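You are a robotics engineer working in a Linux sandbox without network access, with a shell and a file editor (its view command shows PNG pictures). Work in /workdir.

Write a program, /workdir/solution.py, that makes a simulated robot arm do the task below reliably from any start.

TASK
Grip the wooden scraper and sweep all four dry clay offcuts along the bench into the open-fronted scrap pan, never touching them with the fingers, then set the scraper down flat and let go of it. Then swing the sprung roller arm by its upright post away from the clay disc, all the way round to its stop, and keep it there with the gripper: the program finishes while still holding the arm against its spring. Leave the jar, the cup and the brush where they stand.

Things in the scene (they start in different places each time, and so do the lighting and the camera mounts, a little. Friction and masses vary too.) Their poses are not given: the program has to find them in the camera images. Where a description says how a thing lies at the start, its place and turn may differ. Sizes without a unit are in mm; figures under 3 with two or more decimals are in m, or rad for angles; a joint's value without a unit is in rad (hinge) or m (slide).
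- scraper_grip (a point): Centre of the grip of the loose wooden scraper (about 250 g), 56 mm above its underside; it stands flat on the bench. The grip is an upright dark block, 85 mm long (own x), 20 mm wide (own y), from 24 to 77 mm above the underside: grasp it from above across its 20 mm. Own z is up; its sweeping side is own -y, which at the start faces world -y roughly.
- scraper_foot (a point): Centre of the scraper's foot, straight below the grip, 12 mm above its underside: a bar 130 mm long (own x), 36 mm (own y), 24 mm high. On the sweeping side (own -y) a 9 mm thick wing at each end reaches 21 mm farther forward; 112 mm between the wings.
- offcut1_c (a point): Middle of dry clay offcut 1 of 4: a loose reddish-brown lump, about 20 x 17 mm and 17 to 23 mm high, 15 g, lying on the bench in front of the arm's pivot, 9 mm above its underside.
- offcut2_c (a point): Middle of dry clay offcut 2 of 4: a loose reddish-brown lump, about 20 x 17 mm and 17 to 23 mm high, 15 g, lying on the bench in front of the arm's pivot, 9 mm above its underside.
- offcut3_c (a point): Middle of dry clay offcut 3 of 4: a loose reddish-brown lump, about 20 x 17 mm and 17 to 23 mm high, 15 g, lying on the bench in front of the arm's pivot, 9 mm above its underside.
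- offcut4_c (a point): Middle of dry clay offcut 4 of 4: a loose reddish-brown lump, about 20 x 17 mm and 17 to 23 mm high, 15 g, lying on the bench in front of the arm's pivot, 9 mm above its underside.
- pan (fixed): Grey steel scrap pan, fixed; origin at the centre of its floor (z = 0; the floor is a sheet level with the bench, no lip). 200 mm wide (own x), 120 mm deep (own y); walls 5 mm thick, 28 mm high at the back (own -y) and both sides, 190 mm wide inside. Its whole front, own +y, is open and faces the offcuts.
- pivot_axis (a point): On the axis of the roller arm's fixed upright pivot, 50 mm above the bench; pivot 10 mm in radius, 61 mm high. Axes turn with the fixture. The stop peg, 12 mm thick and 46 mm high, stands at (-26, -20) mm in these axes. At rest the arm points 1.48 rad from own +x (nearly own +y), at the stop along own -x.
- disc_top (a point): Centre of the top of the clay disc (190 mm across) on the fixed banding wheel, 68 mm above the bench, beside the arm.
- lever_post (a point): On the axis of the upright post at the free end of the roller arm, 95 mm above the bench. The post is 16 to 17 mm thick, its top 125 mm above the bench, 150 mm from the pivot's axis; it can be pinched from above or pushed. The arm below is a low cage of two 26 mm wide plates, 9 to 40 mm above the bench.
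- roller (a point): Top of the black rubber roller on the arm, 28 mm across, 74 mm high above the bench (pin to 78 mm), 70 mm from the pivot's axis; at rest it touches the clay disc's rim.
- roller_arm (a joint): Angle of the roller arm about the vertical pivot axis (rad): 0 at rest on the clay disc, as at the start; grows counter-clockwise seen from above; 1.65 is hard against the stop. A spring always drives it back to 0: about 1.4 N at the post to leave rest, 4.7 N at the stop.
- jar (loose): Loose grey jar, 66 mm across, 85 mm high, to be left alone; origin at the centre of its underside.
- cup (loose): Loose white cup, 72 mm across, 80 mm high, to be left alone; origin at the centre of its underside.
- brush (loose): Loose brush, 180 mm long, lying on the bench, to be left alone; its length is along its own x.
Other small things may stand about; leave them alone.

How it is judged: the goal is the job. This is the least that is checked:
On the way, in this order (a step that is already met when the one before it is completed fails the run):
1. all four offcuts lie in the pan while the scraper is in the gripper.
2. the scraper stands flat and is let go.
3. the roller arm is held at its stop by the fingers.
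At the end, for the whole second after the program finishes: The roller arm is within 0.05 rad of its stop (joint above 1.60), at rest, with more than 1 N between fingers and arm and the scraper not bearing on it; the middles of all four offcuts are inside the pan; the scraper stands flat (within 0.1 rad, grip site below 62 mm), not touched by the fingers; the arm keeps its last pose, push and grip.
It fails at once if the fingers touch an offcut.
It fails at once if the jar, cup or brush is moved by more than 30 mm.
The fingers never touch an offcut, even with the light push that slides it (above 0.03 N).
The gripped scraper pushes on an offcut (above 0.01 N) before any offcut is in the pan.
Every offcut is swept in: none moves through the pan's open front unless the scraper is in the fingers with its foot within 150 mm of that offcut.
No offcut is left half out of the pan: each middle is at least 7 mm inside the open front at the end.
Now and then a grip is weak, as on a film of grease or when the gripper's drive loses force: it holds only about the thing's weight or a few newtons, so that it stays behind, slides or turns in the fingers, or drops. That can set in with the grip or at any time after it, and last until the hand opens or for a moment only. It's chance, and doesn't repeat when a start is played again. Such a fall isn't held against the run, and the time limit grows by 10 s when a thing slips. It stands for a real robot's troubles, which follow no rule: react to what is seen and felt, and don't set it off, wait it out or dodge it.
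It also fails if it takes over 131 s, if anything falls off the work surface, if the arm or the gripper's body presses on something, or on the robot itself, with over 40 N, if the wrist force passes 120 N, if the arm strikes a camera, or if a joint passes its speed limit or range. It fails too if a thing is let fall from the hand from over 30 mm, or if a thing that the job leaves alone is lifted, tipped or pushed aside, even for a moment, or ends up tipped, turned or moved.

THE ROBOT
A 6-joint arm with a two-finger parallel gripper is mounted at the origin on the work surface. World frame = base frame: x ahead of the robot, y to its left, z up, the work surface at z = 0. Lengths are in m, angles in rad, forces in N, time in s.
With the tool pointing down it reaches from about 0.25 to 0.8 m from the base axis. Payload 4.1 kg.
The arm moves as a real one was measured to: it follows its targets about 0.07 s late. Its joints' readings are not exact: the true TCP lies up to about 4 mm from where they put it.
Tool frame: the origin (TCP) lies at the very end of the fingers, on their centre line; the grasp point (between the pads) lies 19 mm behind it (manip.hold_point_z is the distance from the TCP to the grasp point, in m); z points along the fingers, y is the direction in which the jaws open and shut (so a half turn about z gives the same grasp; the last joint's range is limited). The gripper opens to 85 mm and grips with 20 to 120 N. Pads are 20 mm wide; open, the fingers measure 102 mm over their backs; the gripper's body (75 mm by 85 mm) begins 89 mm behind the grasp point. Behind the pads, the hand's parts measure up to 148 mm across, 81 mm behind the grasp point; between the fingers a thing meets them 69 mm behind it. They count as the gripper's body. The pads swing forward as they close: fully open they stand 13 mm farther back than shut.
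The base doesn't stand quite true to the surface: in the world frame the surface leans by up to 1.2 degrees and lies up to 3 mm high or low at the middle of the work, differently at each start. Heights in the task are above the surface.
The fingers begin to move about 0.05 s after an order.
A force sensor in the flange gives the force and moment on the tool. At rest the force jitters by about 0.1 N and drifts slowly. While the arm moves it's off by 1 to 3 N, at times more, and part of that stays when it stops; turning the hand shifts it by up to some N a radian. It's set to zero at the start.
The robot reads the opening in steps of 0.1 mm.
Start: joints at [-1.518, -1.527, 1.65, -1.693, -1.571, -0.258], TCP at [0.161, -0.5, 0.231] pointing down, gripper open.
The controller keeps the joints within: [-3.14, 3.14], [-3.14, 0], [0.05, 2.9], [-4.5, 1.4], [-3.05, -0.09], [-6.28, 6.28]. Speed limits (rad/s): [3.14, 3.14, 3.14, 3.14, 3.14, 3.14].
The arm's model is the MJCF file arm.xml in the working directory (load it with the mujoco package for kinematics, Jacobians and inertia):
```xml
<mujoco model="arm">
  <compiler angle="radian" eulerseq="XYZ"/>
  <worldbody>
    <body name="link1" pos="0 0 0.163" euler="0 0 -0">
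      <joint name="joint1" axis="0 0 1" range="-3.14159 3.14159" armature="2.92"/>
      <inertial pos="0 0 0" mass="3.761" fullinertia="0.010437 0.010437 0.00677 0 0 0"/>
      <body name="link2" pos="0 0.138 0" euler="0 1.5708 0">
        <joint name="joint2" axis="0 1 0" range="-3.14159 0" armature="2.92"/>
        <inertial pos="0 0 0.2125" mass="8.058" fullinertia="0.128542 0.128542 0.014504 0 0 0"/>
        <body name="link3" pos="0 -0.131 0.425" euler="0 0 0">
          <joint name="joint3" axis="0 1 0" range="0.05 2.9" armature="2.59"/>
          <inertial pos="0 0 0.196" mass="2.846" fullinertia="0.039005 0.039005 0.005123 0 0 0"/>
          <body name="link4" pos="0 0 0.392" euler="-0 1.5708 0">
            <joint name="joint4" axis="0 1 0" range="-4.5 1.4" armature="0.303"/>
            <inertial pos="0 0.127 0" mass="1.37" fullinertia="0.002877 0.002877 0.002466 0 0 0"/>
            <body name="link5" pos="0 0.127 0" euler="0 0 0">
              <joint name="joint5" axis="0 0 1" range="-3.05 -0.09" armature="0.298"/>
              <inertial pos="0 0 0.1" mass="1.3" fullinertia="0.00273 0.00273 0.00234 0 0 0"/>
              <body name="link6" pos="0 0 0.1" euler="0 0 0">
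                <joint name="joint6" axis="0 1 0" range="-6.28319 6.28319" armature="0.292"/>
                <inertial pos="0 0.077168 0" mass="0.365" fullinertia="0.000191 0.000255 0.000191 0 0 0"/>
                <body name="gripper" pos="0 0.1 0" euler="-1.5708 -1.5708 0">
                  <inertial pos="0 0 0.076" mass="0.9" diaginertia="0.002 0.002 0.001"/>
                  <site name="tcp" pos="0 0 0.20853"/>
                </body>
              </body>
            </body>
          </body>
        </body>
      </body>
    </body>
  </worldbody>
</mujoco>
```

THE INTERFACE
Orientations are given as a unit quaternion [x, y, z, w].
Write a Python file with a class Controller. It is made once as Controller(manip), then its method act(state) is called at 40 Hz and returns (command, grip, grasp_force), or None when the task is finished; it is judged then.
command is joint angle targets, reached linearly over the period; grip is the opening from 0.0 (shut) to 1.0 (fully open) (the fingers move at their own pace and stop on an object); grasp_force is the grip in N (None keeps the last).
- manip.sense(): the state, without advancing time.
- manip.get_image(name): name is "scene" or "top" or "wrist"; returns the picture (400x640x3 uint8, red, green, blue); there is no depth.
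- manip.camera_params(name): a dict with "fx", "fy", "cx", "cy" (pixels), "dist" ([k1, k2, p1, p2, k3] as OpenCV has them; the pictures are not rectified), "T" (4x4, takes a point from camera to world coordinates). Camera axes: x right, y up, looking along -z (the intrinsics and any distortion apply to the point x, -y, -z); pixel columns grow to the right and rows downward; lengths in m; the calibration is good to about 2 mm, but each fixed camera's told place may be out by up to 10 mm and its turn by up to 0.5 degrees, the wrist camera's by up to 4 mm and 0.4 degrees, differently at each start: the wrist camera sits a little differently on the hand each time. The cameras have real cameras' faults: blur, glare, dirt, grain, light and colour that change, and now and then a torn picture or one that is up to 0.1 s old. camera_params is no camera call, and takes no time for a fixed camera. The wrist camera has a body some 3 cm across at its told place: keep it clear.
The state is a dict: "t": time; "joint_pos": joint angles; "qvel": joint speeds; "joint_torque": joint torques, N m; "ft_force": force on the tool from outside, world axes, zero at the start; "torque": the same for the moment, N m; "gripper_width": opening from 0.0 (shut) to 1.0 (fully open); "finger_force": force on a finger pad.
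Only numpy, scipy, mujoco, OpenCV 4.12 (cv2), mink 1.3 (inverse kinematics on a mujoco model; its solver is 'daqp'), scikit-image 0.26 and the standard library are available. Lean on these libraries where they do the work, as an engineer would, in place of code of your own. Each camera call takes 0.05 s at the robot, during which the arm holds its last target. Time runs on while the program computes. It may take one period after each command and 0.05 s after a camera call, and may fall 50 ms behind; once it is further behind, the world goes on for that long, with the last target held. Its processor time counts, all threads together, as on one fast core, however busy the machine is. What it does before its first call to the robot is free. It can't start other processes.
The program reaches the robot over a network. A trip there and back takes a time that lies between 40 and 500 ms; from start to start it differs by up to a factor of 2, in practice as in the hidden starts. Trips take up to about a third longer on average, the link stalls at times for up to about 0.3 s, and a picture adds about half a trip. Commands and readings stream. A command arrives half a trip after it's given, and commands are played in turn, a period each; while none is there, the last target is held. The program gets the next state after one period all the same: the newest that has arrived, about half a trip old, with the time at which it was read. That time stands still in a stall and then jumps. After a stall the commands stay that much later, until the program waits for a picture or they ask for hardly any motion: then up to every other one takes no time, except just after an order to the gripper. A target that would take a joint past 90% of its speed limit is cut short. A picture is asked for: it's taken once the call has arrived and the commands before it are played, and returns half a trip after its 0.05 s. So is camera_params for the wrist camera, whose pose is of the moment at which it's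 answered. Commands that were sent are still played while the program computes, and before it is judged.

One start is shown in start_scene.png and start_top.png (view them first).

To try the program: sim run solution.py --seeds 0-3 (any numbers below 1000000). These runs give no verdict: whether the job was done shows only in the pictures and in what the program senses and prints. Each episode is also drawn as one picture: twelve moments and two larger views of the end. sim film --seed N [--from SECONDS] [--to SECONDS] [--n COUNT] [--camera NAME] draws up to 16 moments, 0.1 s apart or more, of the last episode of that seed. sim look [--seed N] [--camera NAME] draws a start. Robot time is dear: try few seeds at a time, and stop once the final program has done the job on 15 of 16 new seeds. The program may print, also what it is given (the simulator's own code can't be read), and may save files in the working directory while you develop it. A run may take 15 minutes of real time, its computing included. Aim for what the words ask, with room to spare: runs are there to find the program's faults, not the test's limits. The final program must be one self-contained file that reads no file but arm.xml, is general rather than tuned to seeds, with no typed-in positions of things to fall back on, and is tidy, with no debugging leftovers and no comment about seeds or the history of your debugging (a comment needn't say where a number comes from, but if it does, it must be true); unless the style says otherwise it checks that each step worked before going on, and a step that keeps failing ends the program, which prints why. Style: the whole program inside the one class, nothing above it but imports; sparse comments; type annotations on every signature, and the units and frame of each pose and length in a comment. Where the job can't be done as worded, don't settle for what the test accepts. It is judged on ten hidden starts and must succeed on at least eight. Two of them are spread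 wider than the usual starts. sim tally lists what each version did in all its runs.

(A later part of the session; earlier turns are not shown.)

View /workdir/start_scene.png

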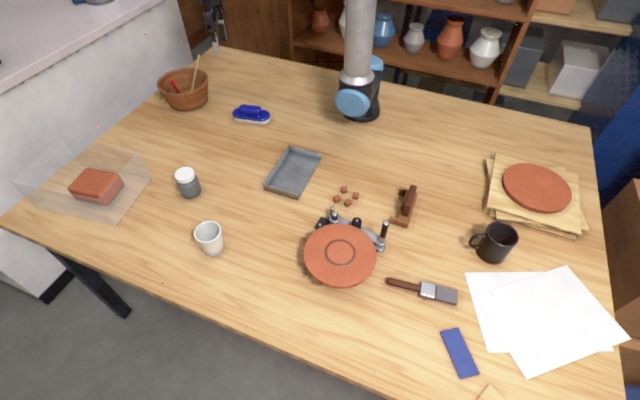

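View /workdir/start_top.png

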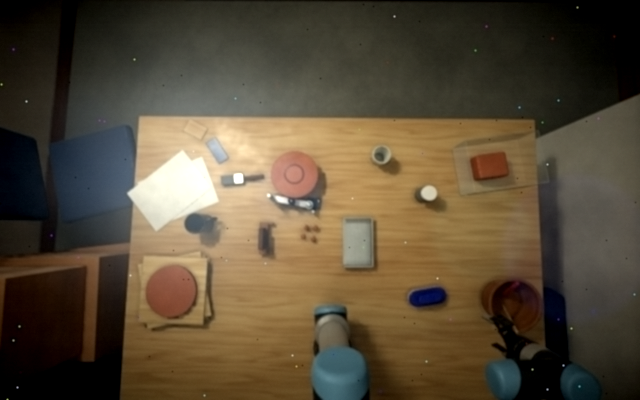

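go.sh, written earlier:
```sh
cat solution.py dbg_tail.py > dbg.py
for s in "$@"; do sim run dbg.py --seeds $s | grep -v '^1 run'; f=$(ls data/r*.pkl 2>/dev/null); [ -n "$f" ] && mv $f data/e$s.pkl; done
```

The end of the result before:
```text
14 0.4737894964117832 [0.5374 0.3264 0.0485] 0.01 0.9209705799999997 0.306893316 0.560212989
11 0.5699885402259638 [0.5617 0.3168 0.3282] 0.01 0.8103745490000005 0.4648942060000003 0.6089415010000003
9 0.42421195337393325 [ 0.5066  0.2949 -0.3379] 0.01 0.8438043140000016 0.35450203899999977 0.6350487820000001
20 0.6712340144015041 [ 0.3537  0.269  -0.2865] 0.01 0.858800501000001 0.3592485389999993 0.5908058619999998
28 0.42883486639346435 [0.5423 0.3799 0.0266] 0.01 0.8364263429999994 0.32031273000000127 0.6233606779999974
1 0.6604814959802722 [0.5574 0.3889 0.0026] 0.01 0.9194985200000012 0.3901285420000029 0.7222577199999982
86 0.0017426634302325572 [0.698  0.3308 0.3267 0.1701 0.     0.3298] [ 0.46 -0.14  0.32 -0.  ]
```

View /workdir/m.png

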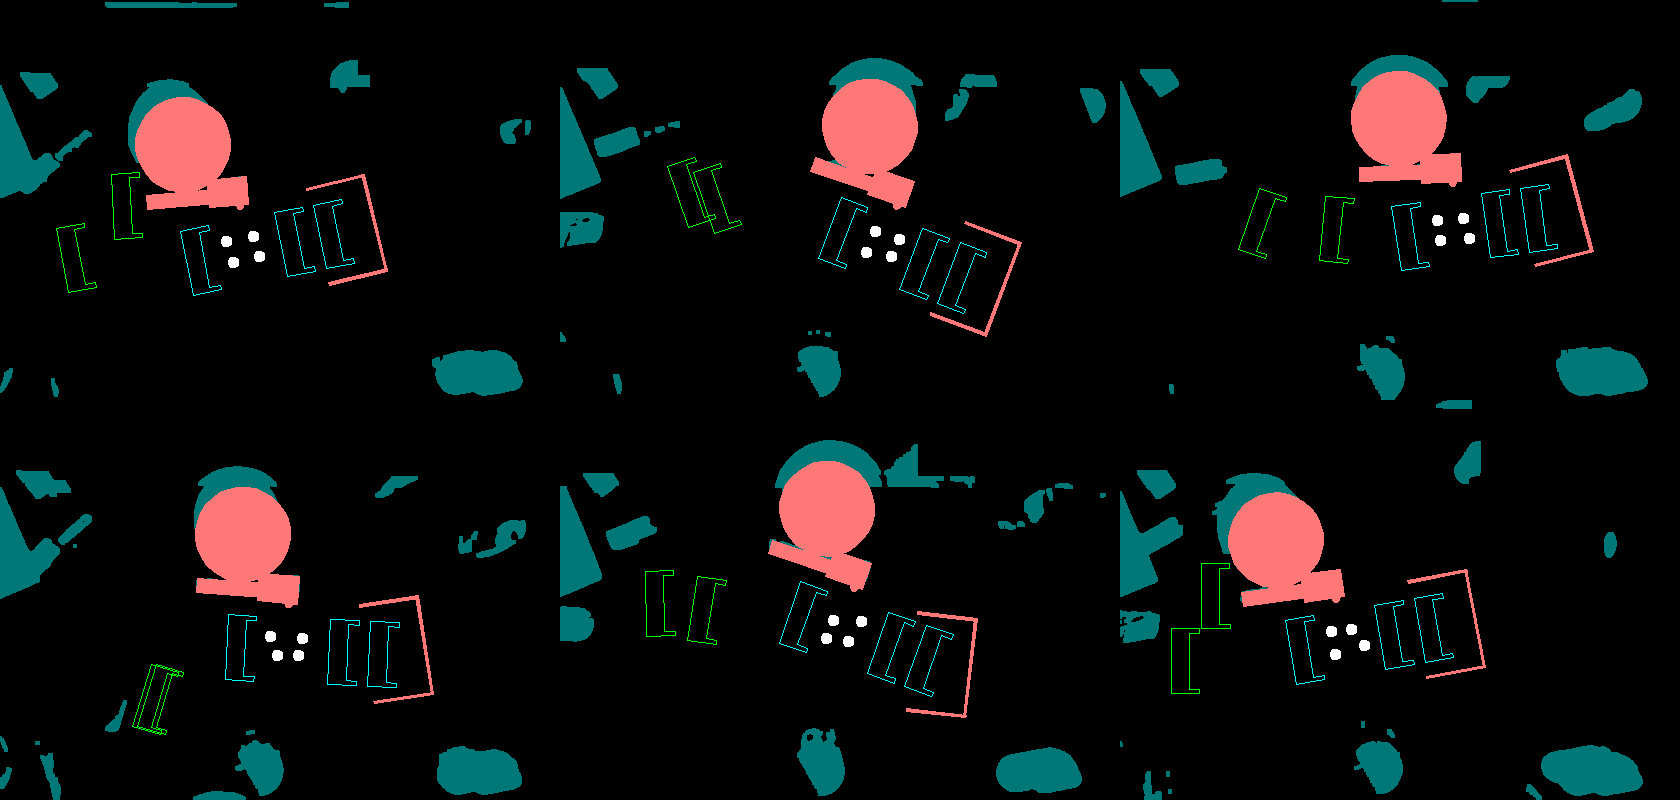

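```bash
cd /workdir; bash go.sh 0; cat > plot.py <<'E'
import pickle,sys,numpy as np,cv2
L=pickle.load(open(f'data/e{sys.argv[1]}.pkl','rb')); T=np.array(L['tr'])
t0,t1=(float(sys.argv[2]),float(sys.argv[3])) if len(sys.argv)>3 else (0,T[-1,0])
T=T[(T[:,0]>=t0)&(T[:,0]<=t1)]
W=1800;im=np.full((900,W,3),255,np.uint8)
def pl(row,y,lo,hi,col):
    p=np.c_[(T[:,0]-t0)/(t1-t0)*W,row*300+300-np.clip((y-lo)/(hi-lo),0,1)*300]; cv2.polylines(im,[p.astype(np.int32)],False,col)
for v in range(-20,21,10): pl(0,T[:,0]*0+v,-25,25,(210,)*3)
for v in range(0,91,20): pl(1,T[:,0]*0+v,0,90,(210,)*3)
for v in range(30,101,10): pl(2,T[:,0]*0+v,30,100,(210,)*3)
for i,c in zip((1,2,3),((0,0,255),(0,160,0),(255,0,0))): pl(0,T[:,i],-25,25,c)
pl(1,T[:,4],0,90,(0,0,0)); pl(1,T[:,5],0,90,(0,0,255)); pl(2,T[:,8]*1e3,30,100,(0,0,0)); pl(2,T[:,12]*1e3,30,100,(0,0,255))
for t in range(int(t0),int(t1)+1,max(1,int((t1-t0)/20))): cv2.putText(im,str(t),(int((t-t0)/(t1-t0)*W),895),0,.5,0)
cv2.imwrite('m1.png',im)
P=[p[0][:,:,::-1].copy() for p in L['pics']]
for p,q in zip(P,L['pics']): cv2.putText(p,f'{q[2]:.1f}',(5,20),0,.7,(0,255,0),2)
P+=[P[0]*0]*(-len(P)%3); cv2.imwrite('m.png',np.vstack([np.hstack(P[i:i+3]) for i in range(0,len(P),3)]))
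E
python plot.py 0
```

View /workdir/m.png

View /workdir/m1.png

```text
seed 0: ran (76.4 s, 1.1 s of it while the program computed)
  peaks (forces smoothed over 0.04 s; joint_speed as a share of its limit): {'wrist_N': 47.98, 'joint_speed': 0.56}
  printed:
    5.1 _fit_fixtures 0.778571053904939
    5.1 _search_scraper 0.6095880619608979
    11.3 _find_offcuts [-0.0102  0.2214  0.0179  0.2124  0.026   0.1569 -0.0164  0.1776]
    11.3 _survey None [ -0.8166  -1.2497  -5.5599  -3.0735   2.1684   1.3932   3.2927  -4.0412 -10.1587]
    15.5 _search_scraper 0.5313036500167688
    15.5 _locate_scraper [0.3976 0.3434 0.2266]
    15.5 _plan_lane [ 0.4924  0.0898 -0.1215  0.4617 -0.1615 -0.1215  0.4714 -0.0821 -0.1215]
    22.1 _grip_scraper None 0.0
    22.1 _plan_route (array([ 0.3976,  0.3434,  0.2266,  0.445 ,  0.2166,  0.0525,  0.4924,  0.0898, -0.1215]), 0.01)
    26.4 _check_hold None
    32.0 _touch_down 0.03850796779496184
    40.4 _sweep None
    44.5 _touch_down 0.03638586725350537
    49.9 _search_scraper 0.5481284578030214
    49.9 _locate_scraper [ 0.4715 -0.0823 -0.1292]
    49.9 _find_offcuts [ 0.0061  0.0109  0.0367  0.0104 -0.0179  0.0085  0.0528  0.0113]
    0.5299999999999999 [ 7.8922 -2.3269]
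    1.0599999999999998 [20.8278 -0.6914]
    1.5899999999999999 [37.9895 -0.6479]
    stop 1.6726776626158122 2.9050410099858315
    push 1.8417604178020834
    74.8 _swing None
    Done at 75 s: offcuts in the pan, scraper down, roller arm held at its stop.
seed 0 drawn, picture: /workdir/pics/film_8_0.png
```

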